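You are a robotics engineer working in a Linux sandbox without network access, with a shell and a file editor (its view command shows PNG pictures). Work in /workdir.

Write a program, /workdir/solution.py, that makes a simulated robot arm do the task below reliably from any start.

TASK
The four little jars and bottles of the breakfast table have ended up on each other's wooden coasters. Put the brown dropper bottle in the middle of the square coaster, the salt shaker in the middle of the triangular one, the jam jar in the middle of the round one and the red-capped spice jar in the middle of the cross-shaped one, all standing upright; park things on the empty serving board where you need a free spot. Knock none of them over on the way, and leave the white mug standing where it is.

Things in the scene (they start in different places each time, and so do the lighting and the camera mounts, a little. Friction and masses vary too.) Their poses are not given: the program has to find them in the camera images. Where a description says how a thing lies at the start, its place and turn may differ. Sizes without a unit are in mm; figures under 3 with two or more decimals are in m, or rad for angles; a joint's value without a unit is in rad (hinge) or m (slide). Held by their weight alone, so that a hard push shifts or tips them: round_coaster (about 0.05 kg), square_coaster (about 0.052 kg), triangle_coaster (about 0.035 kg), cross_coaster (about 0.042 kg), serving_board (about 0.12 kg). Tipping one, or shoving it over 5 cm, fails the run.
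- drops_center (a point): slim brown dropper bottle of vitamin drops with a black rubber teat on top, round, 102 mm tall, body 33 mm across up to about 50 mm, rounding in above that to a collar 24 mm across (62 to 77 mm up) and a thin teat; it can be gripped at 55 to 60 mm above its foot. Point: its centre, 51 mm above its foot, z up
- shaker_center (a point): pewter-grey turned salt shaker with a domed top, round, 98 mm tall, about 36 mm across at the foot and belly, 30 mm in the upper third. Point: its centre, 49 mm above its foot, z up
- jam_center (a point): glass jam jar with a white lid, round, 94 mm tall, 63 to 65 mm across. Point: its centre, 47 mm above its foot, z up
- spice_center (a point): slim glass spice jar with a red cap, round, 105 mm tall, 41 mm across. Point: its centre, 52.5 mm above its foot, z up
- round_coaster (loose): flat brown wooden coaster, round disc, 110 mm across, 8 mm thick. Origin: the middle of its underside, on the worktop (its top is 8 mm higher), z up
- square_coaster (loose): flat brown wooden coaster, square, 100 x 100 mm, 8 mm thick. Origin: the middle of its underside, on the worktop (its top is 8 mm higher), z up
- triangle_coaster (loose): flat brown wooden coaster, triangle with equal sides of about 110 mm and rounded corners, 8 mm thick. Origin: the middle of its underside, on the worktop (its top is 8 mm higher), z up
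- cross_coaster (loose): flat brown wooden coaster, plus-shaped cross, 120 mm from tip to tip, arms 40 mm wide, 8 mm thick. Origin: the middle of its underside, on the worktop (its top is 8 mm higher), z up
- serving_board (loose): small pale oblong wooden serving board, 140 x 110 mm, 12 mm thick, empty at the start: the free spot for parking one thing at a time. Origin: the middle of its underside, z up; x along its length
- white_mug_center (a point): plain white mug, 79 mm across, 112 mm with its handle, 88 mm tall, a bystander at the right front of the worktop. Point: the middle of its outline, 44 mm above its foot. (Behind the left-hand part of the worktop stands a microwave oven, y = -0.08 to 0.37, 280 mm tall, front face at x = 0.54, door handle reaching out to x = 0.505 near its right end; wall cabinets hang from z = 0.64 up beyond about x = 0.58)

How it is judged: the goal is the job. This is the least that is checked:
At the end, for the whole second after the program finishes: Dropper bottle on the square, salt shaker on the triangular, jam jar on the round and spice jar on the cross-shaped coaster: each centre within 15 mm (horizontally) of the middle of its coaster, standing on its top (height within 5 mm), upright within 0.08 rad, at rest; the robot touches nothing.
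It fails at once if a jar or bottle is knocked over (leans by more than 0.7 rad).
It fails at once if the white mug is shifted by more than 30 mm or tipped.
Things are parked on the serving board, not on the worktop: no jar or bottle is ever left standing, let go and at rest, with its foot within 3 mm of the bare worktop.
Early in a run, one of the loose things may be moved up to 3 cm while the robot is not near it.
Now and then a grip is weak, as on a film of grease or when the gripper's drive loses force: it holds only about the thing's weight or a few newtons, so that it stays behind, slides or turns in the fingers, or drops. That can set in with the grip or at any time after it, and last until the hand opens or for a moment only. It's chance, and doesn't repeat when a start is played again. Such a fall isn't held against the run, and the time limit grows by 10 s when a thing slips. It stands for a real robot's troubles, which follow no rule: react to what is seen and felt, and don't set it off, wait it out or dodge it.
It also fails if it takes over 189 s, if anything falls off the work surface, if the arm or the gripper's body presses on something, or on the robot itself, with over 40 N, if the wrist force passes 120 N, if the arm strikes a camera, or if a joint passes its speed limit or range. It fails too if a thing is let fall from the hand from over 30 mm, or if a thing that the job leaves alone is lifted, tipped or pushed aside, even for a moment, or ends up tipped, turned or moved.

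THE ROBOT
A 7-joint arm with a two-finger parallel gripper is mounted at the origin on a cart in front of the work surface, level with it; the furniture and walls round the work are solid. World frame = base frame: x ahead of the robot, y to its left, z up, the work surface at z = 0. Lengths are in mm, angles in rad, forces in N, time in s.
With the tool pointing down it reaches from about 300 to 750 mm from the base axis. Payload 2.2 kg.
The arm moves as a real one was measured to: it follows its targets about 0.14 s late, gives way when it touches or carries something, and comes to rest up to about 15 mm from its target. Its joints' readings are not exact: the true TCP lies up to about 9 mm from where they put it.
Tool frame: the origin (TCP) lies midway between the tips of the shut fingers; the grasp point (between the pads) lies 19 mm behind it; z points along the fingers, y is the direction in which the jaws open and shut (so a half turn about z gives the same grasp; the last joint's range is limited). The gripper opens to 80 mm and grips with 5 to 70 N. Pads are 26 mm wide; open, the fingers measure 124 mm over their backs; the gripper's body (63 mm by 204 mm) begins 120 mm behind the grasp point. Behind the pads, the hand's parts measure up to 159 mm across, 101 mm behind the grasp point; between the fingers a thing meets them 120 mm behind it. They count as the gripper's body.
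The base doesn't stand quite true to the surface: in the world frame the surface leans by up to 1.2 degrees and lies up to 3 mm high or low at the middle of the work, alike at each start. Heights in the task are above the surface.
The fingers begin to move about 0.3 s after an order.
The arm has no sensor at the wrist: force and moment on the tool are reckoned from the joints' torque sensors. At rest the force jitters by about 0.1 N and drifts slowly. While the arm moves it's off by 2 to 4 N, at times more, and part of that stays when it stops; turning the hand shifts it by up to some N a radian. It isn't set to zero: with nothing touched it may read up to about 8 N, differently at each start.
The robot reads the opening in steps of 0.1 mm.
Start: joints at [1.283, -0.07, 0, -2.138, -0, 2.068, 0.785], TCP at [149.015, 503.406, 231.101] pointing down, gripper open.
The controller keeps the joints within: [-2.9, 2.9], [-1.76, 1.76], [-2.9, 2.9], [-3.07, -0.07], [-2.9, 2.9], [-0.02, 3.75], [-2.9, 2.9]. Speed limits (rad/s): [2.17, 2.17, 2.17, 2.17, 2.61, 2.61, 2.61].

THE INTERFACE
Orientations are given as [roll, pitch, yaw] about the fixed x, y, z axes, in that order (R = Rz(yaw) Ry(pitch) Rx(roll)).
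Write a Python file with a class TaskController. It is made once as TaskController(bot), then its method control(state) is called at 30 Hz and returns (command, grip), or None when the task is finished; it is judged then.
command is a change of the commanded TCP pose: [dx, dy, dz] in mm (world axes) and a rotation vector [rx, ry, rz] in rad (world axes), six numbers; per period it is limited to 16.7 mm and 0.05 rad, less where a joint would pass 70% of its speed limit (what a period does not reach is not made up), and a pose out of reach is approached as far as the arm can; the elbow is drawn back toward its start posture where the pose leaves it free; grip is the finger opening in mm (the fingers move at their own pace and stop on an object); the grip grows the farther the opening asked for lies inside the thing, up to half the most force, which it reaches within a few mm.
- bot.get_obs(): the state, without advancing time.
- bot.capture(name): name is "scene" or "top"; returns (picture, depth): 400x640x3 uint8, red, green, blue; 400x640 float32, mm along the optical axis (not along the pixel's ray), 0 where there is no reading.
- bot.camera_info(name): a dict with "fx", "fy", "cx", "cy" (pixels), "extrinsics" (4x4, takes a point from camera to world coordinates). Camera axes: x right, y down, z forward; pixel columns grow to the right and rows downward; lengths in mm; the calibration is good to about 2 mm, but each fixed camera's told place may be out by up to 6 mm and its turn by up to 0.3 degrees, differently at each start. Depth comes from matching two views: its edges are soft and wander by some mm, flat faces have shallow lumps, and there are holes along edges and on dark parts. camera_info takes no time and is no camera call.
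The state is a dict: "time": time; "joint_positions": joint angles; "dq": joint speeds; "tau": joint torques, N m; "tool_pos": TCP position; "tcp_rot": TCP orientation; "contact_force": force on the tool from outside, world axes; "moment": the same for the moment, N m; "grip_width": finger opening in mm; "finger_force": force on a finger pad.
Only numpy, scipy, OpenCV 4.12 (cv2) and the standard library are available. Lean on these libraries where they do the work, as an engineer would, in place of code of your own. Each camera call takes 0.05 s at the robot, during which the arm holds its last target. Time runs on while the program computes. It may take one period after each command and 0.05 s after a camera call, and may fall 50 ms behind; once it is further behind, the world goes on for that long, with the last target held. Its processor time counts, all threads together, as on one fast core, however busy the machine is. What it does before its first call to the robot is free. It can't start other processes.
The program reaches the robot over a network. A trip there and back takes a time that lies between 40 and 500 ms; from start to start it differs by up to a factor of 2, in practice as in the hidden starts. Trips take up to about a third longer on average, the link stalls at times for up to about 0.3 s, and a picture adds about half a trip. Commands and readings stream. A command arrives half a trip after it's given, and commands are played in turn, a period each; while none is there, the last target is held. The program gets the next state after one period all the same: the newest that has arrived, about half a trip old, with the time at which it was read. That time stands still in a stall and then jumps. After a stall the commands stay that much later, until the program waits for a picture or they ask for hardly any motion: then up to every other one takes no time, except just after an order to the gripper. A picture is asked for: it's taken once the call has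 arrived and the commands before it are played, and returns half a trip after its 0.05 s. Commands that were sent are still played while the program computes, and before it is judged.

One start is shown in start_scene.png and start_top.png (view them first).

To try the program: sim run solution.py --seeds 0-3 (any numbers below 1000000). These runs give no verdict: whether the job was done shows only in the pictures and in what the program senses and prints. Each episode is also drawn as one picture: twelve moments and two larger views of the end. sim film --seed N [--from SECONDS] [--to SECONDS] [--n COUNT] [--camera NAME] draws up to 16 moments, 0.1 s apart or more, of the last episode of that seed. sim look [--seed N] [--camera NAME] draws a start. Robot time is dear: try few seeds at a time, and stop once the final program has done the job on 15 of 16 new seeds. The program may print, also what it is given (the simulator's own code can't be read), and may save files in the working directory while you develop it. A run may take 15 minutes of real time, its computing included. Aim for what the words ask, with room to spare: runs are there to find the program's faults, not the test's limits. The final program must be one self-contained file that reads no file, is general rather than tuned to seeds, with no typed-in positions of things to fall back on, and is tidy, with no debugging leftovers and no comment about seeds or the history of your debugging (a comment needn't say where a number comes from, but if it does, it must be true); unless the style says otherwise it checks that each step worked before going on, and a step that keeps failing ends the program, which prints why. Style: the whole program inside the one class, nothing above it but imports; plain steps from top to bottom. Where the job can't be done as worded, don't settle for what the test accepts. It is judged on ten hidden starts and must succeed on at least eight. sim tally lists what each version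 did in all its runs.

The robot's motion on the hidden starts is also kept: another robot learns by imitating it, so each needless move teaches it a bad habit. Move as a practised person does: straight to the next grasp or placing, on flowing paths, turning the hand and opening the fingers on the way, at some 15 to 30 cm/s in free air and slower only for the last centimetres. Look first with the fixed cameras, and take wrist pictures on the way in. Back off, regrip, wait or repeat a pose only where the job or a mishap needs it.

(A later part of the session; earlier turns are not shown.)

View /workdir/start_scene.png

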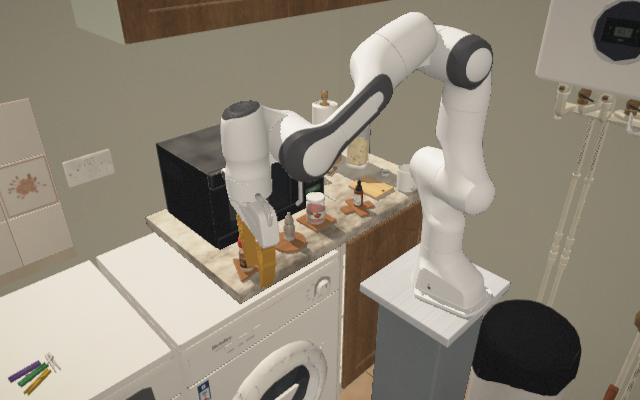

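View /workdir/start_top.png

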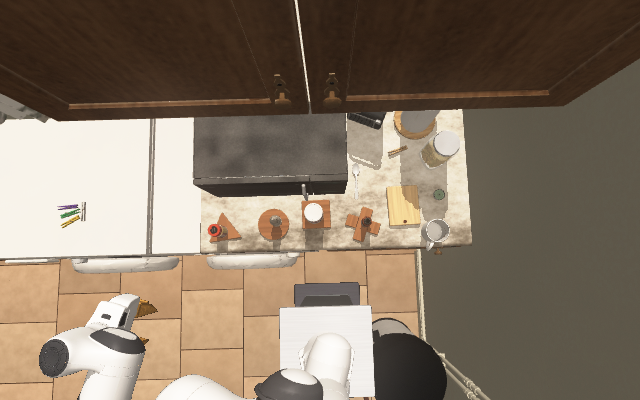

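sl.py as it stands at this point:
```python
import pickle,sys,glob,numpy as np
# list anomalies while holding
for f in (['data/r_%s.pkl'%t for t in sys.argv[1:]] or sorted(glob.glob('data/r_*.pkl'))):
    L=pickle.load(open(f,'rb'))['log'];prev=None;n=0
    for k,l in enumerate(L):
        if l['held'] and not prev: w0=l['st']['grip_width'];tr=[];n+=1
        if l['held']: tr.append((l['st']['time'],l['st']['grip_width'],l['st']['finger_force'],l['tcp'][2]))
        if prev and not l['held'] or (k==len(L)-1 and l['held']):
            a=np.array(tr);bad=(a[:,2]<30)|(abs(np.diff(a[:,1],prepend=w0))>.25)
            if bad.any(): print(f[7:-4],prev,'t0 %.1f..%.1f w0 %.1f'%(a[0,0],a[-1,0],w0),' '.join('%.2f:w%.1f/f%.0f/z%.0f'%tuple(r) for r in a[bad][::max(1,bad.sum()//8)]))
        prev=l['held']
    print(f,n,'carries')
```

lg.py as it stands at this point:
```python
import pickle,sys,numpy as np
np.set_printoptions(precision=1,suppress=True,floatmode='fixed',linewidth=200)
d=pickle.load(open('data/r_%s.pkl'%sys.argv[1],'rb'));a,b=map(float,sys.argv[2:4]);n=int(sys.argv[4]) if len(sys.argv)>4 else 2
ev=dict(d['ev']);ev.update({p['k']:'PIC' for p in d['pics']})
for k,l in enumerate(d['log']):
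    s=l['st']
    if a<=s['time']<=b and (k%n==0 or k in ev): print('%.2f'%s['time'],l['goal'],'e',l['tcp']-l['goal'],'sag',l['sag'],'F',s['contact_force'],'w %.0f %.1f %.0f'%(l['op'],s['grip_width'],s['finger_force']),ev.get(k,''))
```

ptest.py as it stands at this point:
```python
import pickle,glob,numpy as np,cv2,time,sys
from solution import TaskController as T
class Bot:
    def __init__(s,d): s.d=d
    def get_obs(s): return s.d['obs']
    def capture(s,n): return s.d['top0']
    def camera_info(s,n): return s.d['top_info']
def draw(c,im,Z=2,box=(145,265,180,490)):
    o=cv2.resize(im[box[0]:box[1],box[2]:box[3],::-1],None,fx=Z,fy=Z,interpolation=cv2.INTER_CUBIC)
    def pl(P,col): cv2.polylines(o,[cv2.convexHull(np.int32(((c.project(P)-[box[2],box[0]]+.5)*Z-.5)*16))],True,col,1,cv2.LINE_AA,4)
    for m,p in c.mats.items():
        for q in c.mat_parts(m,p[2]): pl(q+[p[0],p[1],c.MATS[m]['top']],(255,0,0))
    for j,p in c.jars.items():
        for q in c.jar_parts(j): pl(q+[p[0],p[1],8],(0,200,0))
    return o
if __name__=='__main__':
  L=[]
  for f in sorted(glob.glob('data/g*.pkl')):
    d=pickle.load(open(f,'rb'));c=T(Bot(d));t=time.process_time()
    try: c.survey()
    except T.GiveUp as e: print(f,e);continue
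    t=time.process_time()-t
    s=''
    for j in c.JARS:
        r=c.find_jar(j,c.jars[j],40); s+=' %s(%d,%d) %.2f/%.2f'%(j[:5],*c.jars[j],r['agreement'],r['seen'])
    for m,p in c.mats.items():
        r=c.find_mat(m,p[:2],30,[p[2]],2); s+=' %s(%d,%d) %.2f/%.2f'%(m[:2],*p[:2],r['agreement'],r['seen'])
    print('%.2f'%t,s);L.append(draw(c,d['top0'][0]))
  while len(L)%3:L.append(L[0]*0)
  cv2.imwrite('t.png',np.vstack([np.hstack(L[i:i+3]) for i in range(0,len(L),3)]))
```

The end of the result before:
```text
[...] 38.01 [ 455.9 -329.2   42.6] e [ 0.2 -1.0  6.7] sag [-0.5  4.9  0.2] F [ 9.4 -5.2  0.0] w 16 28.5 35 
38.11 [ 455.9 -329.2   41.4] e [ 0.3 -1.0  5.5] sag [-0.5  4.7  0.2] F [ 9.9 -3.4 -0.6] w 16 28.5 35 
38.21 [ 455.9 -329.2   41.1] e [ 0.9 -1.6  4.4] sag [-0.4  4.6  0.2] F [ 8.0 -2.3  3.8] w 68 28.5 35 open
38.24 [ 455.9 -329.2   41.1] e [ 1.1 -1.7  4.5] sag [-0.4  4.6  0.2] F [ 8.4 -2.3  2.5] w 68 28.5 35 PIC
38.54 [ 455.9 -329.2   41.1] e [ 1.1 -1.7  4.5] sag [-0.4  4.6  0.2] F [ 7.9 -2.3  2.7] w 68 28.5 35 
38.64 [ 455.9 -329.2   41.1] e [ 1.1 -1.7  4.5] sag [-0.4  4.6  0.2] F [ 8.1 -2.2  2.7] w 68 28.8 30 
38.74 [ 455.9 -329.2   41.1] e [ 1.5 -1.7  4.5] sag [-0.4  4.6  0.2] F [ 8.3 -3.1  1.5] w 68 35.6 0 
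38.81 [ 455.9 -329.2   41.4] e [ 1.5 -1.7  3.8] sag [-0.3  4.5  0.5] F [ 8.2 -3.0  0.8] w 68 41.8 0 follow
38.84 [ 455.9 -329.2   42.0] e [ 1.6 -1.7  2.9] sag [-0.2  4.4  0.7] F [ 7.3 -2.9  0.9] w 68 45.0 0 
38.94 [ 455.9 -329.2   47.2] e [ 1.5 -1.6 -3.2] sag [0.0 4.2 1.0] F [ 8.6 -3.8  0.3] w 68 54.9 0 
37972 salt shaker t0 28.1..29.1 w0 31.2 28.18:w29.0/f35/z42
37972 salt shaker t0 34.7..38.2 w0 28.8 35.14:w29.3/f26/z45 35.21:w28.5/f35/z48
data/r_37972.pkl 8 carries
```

```bash
cd /workdir && python3 sl.py; python3 lg.py 37972 35.05 35.3 1; python3 lg.py 37972 43.3 45 2
```

```bash
cd /workdir && sim film --seed 20 --from 34.4 --to 36.0 --n 8 --camera scene; sim --help 2>&1 | head -30
```

```text
data/r_34973.pkl 6 carries
35752 spice jar t0 16.6..17.9 w0 38.3 16.75:w37.6/f29/z53 16.88:w37.8/f24/z53 17.01:w37.8/f24/z53 17.05:w37.8/f24/z53 17.28:w37.8/f24/z53 17.42:w37.8/f24/z53 17.55:w37.8/f24/z53 17.68:w37.8/f24/z53 17.81:w37.8/f24/z53
35752 dropper bottle t0 41.3..48.2 w0 27.8 42.57:w28.1/f30/z186 43.26:w28.9/f21/z200 43.97:w28.9/f21/z227 44.66:w28.9/f21/z227 45.37:w28.9/f21/z226 46.06:w28.9/f21/z102 46.77:w28.9/f21/z92 47.46:w28.9/f21/z75 48.16:w28.9/f21/z59
data/r_35752.pkl 7 carries
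data/r_35942.pkl 5 carries
37277 spice t0 34.4..36.9 w0 38.3 34.42:w37.2/f28/z60 34.68:w37.9/f18/z60 34.95:w37.9/f18/z76 35.22:w37.9/f18/z109 35.48:w37.9/f18/z117 35.75:w37.9/f18/z101 36.28:w37.9/f18/z86 36.55:w37.9/f18/z85 36.82:w37.9/f18/z70
data/r_37277.pkl 5 carries
37305 drops t0 25.7..29.7 w0 29.3 25.81:w29.5/f14/z49 25.84:w30.9/f4/z49 25.88:w31.4/f2/z49 25.91:w31.5/f2/z49 25.94:w31.5/f2/z49 25.98:w31.5/f2/z49 26.00:w31.5/f2/z49 26.04:w31.5/f2/z49 26.07:w31.5/f2/z50 26.11:w31.5/f2/z50 26.14:w28.2/f35/z50
data/r_37305.pkl 6 carries
37404 spice jar t0 48.1..49.2 w0 38.3 48.21:w38.3/f15/z57 48.32:w38.8/f9/z57 48.42:w38.8/f9/z57 48.52:w38.8/f9/z57 48.62:w38.8/f9/z57 48.72:w38.8/f9/z57 48.82:w38.8/f9/z57 48.92:w38.8/f9/z57 49.01:w38.8/f9/z57 49.11:w38.8/f9/z57
data/r_37404.pkl 7 carries
37460 shaker t0 49.4..53.6 w0 30.5 50.68:w28.8/f21/z183 50.73:w27.0/f35/z183
data/r_37460.pkl 6 carries
data/r_37491.pkl 6 carries
37972 salt shaker t0 28.1..29.1 w0 31.2 28.18:w29.0/f35/z42
37972 salt shaker t0 34.7..38.2 w0 28.8 35.14:w29.3/f26/z45 35.21:w28.5/f35/z48
data/r_37972.pkl 8 carries
35.07 [ 455.0 -328.1   82.7] e [  1.1  -0.6 -38.9] sag [-0.8  1.9 -0.1] F [ 8.6 -5.9 -1.1] w 16 28.8 35 
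35.11 [ 454.9 -327.7   89.2] e [  1.3  -1.1 -45.0] sag [-0.7  1.8 -0.1] F [ 9.0 -6.1 -1.2] w 16 28.8 35 
35.14 [ 454.9 -327.0   96.0] e [  1.4  -1.7 -50.9] sag [-0.7  1.7 -0.1] F [ 9.3 -5.4 -1.2] w 16 29.3 26 
35.17 [ 454.9 -326.5  101.0] e [  1.4  -2.0 -54.6] sag [-0.6  1.6 -0.1] F [ 8.8 -6.7 -1.7] w 16 29.3 36 
35.21 [ 454.8 -326.2  104.4] e [  1.3  -1.9 -55.9] sag [-0.6  1.6 -0.1] F [ 9.2 -5.2 -2.6] w 16 28.5 35 
35.24 [ 454.8 -326.0  106.4] e [  1.1  -1.7 -55.0] sag [-0.6  1.5 -0.1] F [ 9.5 -4.6 -2.9] w 16 28.5 35 
35.27 [ 454.8 -325.9  107.1] e [  1.0  -1.4 -51.9] sag [-0.6  1.4 -0.1] F [ 9.1 -5.2 -2.0] w 16 28.5 35 
43.34 [ 457.7 -326.7   41.2] e [-0.2 -0.5  1.8] sag [-2.1  2.3 -0.6] F [ 6.4 -3.0  1.6] w 16 68.0 0 
43.41 [ 457.7 -326.7   41.2] e [ 0.2 -0.7  2.1] sag [-2.1  2.3 -0.4] F [ 6.5 -3.7  0.9] w 16 68.0 0 
43.48 [ 457.7 -326.7   41.2] e [ 0.5 -0.8  2.3] sag [-2.1  2.2 -0.3] F [ 6.9 -3.9  0.9] w 16 66.9 0 
43.54 [ 457.7 -326.7   41.2] e [ 0.7 -0.8  2.4] sag [-2.1  2.2 -0.3] F [ 6.9 -3.8  0.9] w 16 61.8 0 
43.61 [ 457.7 -326.7   41.2] e [ 0.7 -0.7  2.4] sag [-2.1  2.2 -0.3] F [ 7.0 -3.4  1.2] w 16 55.6 0 
43.67 [ 457.7 -326.7   41.2] e [ 0.8 -0.6  2.4] sag [-2.1  2.2 -0.3] F [ 7.2 -3.6  1.0] w 16 49.0 0 
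43.74 [ 457.7 -326.7   41.2] e [ 0.9 -0.5  2.4] sag [-2.1  2.2 -0.3] F [ 7.1 -3.6  0.7] w 16 42.3 0 
43.81 [ 457.7 -326.7   41.2] e [ 0.9 -0.5  2.4] sag [-2.1  2.2 -0.3] F [ 7.4 -3.8  0.4] w 16 35.7 0 
43.88 [ 457.7 -326.7   41.2] e [ 1.0 -0.4  2.4] sag [-2.1  2.2 -0.3] F [ 7.4 -2.3  0.8] w 16 29.1 9 
43.94 [ 457.7 -326.7   41.2] e [ 1.1 -0.3  2.5] sag [-2.1  2.2 -0.3] F [ 6.9 -2.4  0.7] w 16 26.7 33 
44.01 [ 457.7 -326.7   41.5] e [ 1.1 -0.3  2.2] sag [-2.0  2.2 -0.1] F [ 6.9 -2.3  1.2] w 16 26.7 33 follow
44.08 [ 457.7 -326.7   43.1] e [ 1.1 -0.3  0.5] sag [-1.8  2.2  0.1] F [ 7.0 -2.3  1.1] w 16 26.7 33 
44.14 [ 457.7 -326.7   47.2] e [ 1.1 -0.3 -3.6] sag [-1.7  2.1  0.2] F [ 7.0 -2.5  1.1] w 16 26.7 33 
44.21 [ 457.7 -326.6   54.4] e [  1.1  -0.3 -10.8] sag [-1.5  1.9  0.1] F [ 7.2 -2.7  1.2] w 16 26.7 33 
44.27 [ 457.2 -326.5   64.5] e [  1.6  -0.4 -20.8] sag [-1.4  1.7  0.1] F [ 7.4 -2.9  1.1] w 16 26.7 33 
44.34 [ 456.1 -326.1   76.4] e [  2.7  -0.8 -32.7] sag [-1.3  1.6  0.1] F [ 7.2 -2.9  1.2] w 16 26.7 33 
44.41 [ 454.8 -325.0   89.1] e [  4.0  -1.9 -45.4] sag [-1.1  1.4  0.1] F [ 7.2 -3.0  1.2] w 16 26.7 33 
44.48 [ 453.3 -323.1  102.6] e [  5.6  -3.9 -58.8] sag [-1.0  1.3  0.1] F [ 7.1 -3.3 -0.7] w 16 26.7 33 
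44.54 [ 451.4 -319.8  116.7] e [  7.6  -7.2 -72.0] sag [-0.9  1.1  0.1] F [ 7.2 -2.3 -0.8] w 16 26.7 33 
44.61 [ 449.1 -314.8  131.2] e [  9.6 -11.9 -83.4] sag [-0.8  1.0  0.1] F [ 7.8 -2.4 -0.9] w 16 26.7 33 
44.67 [ 446.4 -307.3  145.2] e [ 11.7 -18.6 -91.2] sag [-0.8  0.9  0.1] F [ 8.0 -2.7 -2.0] w 16 26.7 33 
44.74 [ 443.5 -298.1  156.7] e [ 14.1 -26.9 -93.0] sag [-0.7  0.8  0.1] F [ 8.6 -3.6 -1.9] w 16 26.7 33 
44.81 [ 440.6 -287.6  165.2] e [ 16.3 -36.3 -88.8] sag [-0.6  0.8  0.1] F [ 7.9 -2.6 -2.2] w 16 26.7 33 
44.88 [ 437.5 -275.4  171.1] e [ 18.3 -47.0 -80.0] sag [-0.6  0.7  0.1] F [ 5.7 -4.5 -2.1] w 16 26.7 33 
44.94 [ 434.2 -260.8  174.8] e [ 20.3 -59.2 -67.8] sag [-0.5  0.6  0.0] F [ 7.3 -2.5 -0.7] w 16 26.7 33
```

```text
picture: /workdir/pics/part_1_20.png
usage: sim [-h] {run,look,film,tally} ...

positional arguments:
  {run,look,film,tally}

options:
  -h, --help            show this help message and exit
```

View /workdir/pics/part_1_20.png

View /workdir/pics/film_38_20.png

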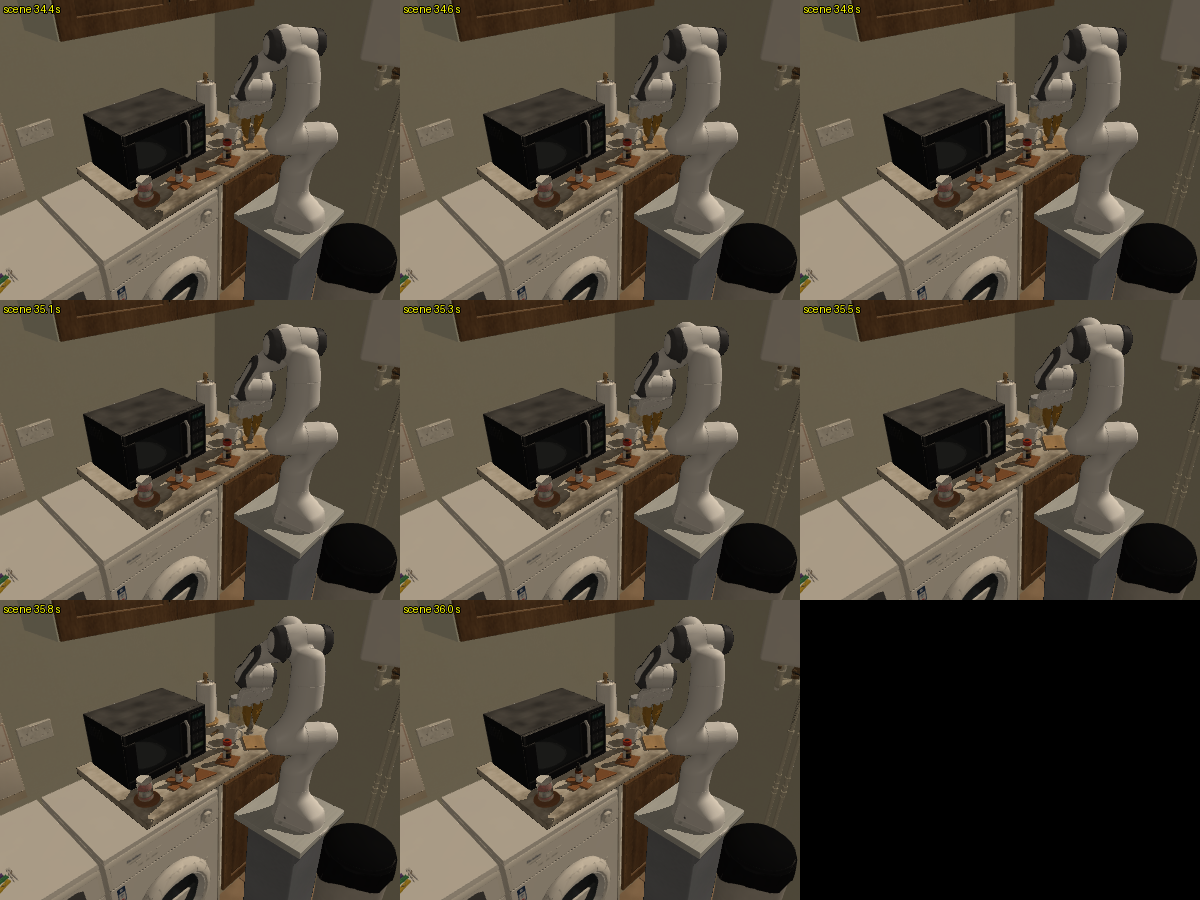

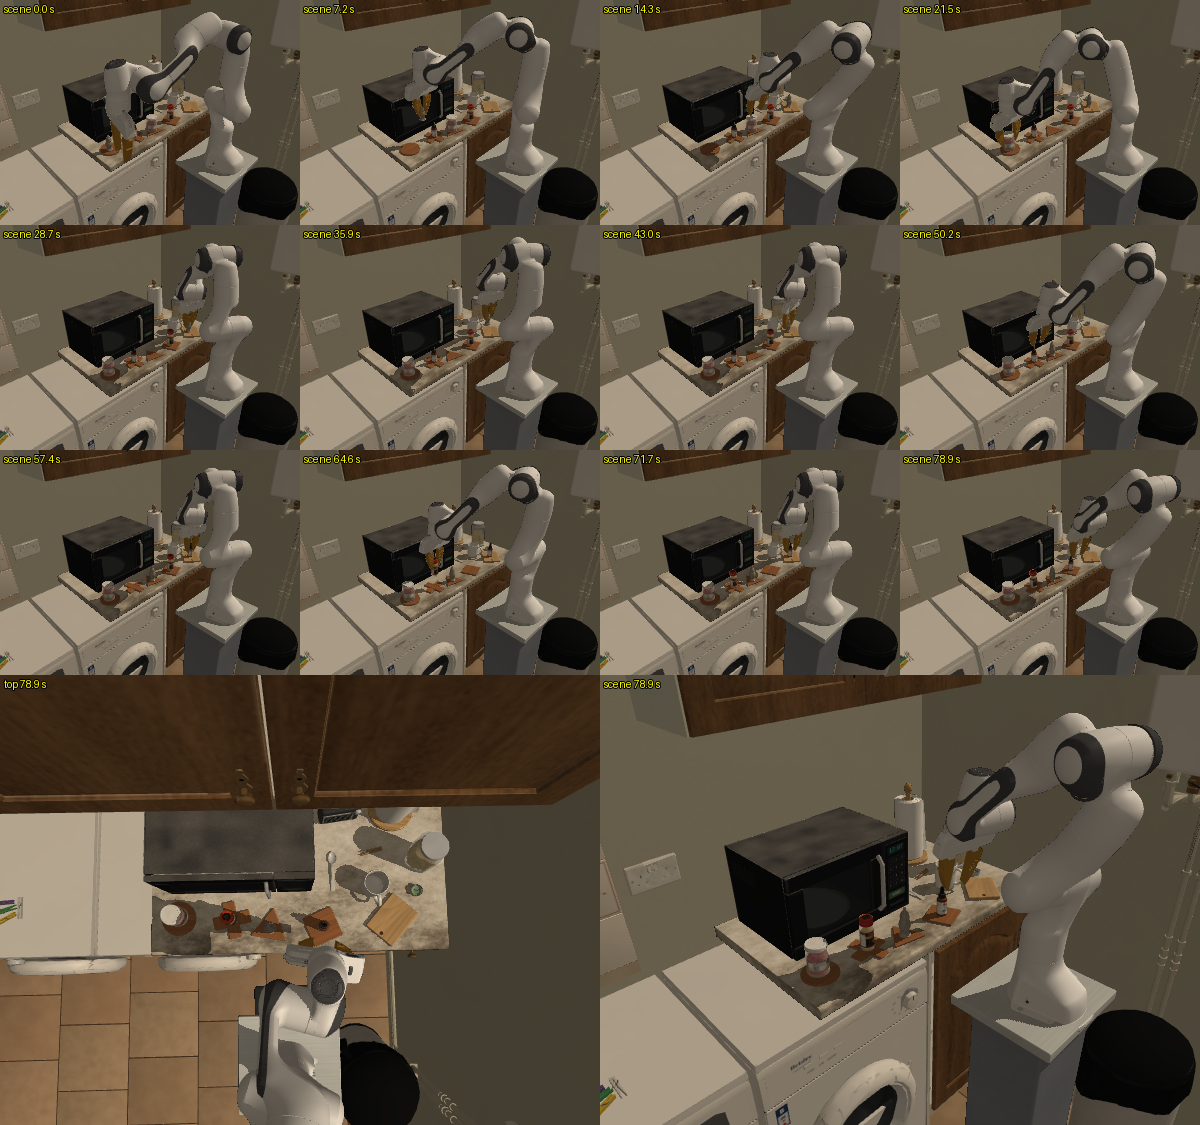

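```bash
cd /workdir && cat > pj.py <<'E'
import pickle,sys,numpy as np,cv2
from ptest import *
np.set_printoptions(precision=1,suppress=True)
d=pickle.load(open('data/r_%s.pkl'%sys.argv[1],'rb'));P=[p for p in d['pics'] if p['name']=='top']
c=T(Bot(dict(obs=P[0]['st'],top0=P[0]['pic'],top_info=d['info']['top'])));c.survey();L=[]
j=[k for k in c.JARS if k.startswith(sys.argv[2])][0];a,b=map(float,sys.argv[3:5])
for p in P[1:]:
    if not a<p['st']['time']<b: continue
    c.classify(*p['pic']);c.jars=dict(p['jars']);c.mats=p['mats'];f=c.find_jar(j,c.jars[j],42)
    u,v=np.int32(np.rint(c.project(np.append(f['pose'],85))));r,k=c.cells(f['pose'])
    print('%.1f'%p['st']['time'],c.jars[j],f['pose'],'ag %.2f seen %.2f gain %.2f h %.0f'%(f['agreement'],f['seen'],f['gain'],c.height[v-2:v+3,u-2:u+3].max()),c.fixed[r-3:r+4,k-3:k+4].any(),p['sight'][j])
    u,v=np.int32(c.project(np.append(c.jars[j],60)));s=np.s_[v-20:v+20,u-20:u+20];z=lambda a:cv2.resize(a,None,fx=6,fy=6,interpolation=cv2.INTER_NEAREST)
    L.append(np.vstack([z(p['pic'][0][s][...,::-1]),z(np.dstack([np.uint8((c.evidence[j][s]+1)*127)]*3)),z(np.dstack([np.uint8(np.clip(c.height[s]*2,0,255))]*3))]))
cv2.imwrite('t.png',np.hstack(L))
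E
python3 pj.py 37972 drop 49 80
```

View /workdir/t.png

```text
50.4 [452.1 168.3] [452.1 168.3] ag 0.88 seen 0.74 gain 0.00 h 106 False seen
57.1 [ 443.9 -344.8] [ 476.8 -383.5] ag 0.00 seen 0.00 gain 0.00 h 371 False hidden
60.0 [ 443.9 -344.8] [ 446.2 -339.9] ag -0.50 seen 0.37 gain 0.12 h 105 False hidden
65.8 [ 443.9 -344.8] [ 446. -340.] ag -0.16 seen 0.40 gain 0.14 h 107 False hidden
69.5 [ 443.9 -344.8] [ 446.2 -339.9] ag -0.12 seen 0.41 gain 0.15 h 103 False hidden
75.2 [ 424.8 -120.4] [431.5 -83.2] ag 0.06 seen 0.00 gain 0.00 h 358 False hidden
77.3 [ 425.4 -118.2] [ 425.4 -118.2] ag 0.96 seen 0.76 gain 0.00 h 103 False seen
```

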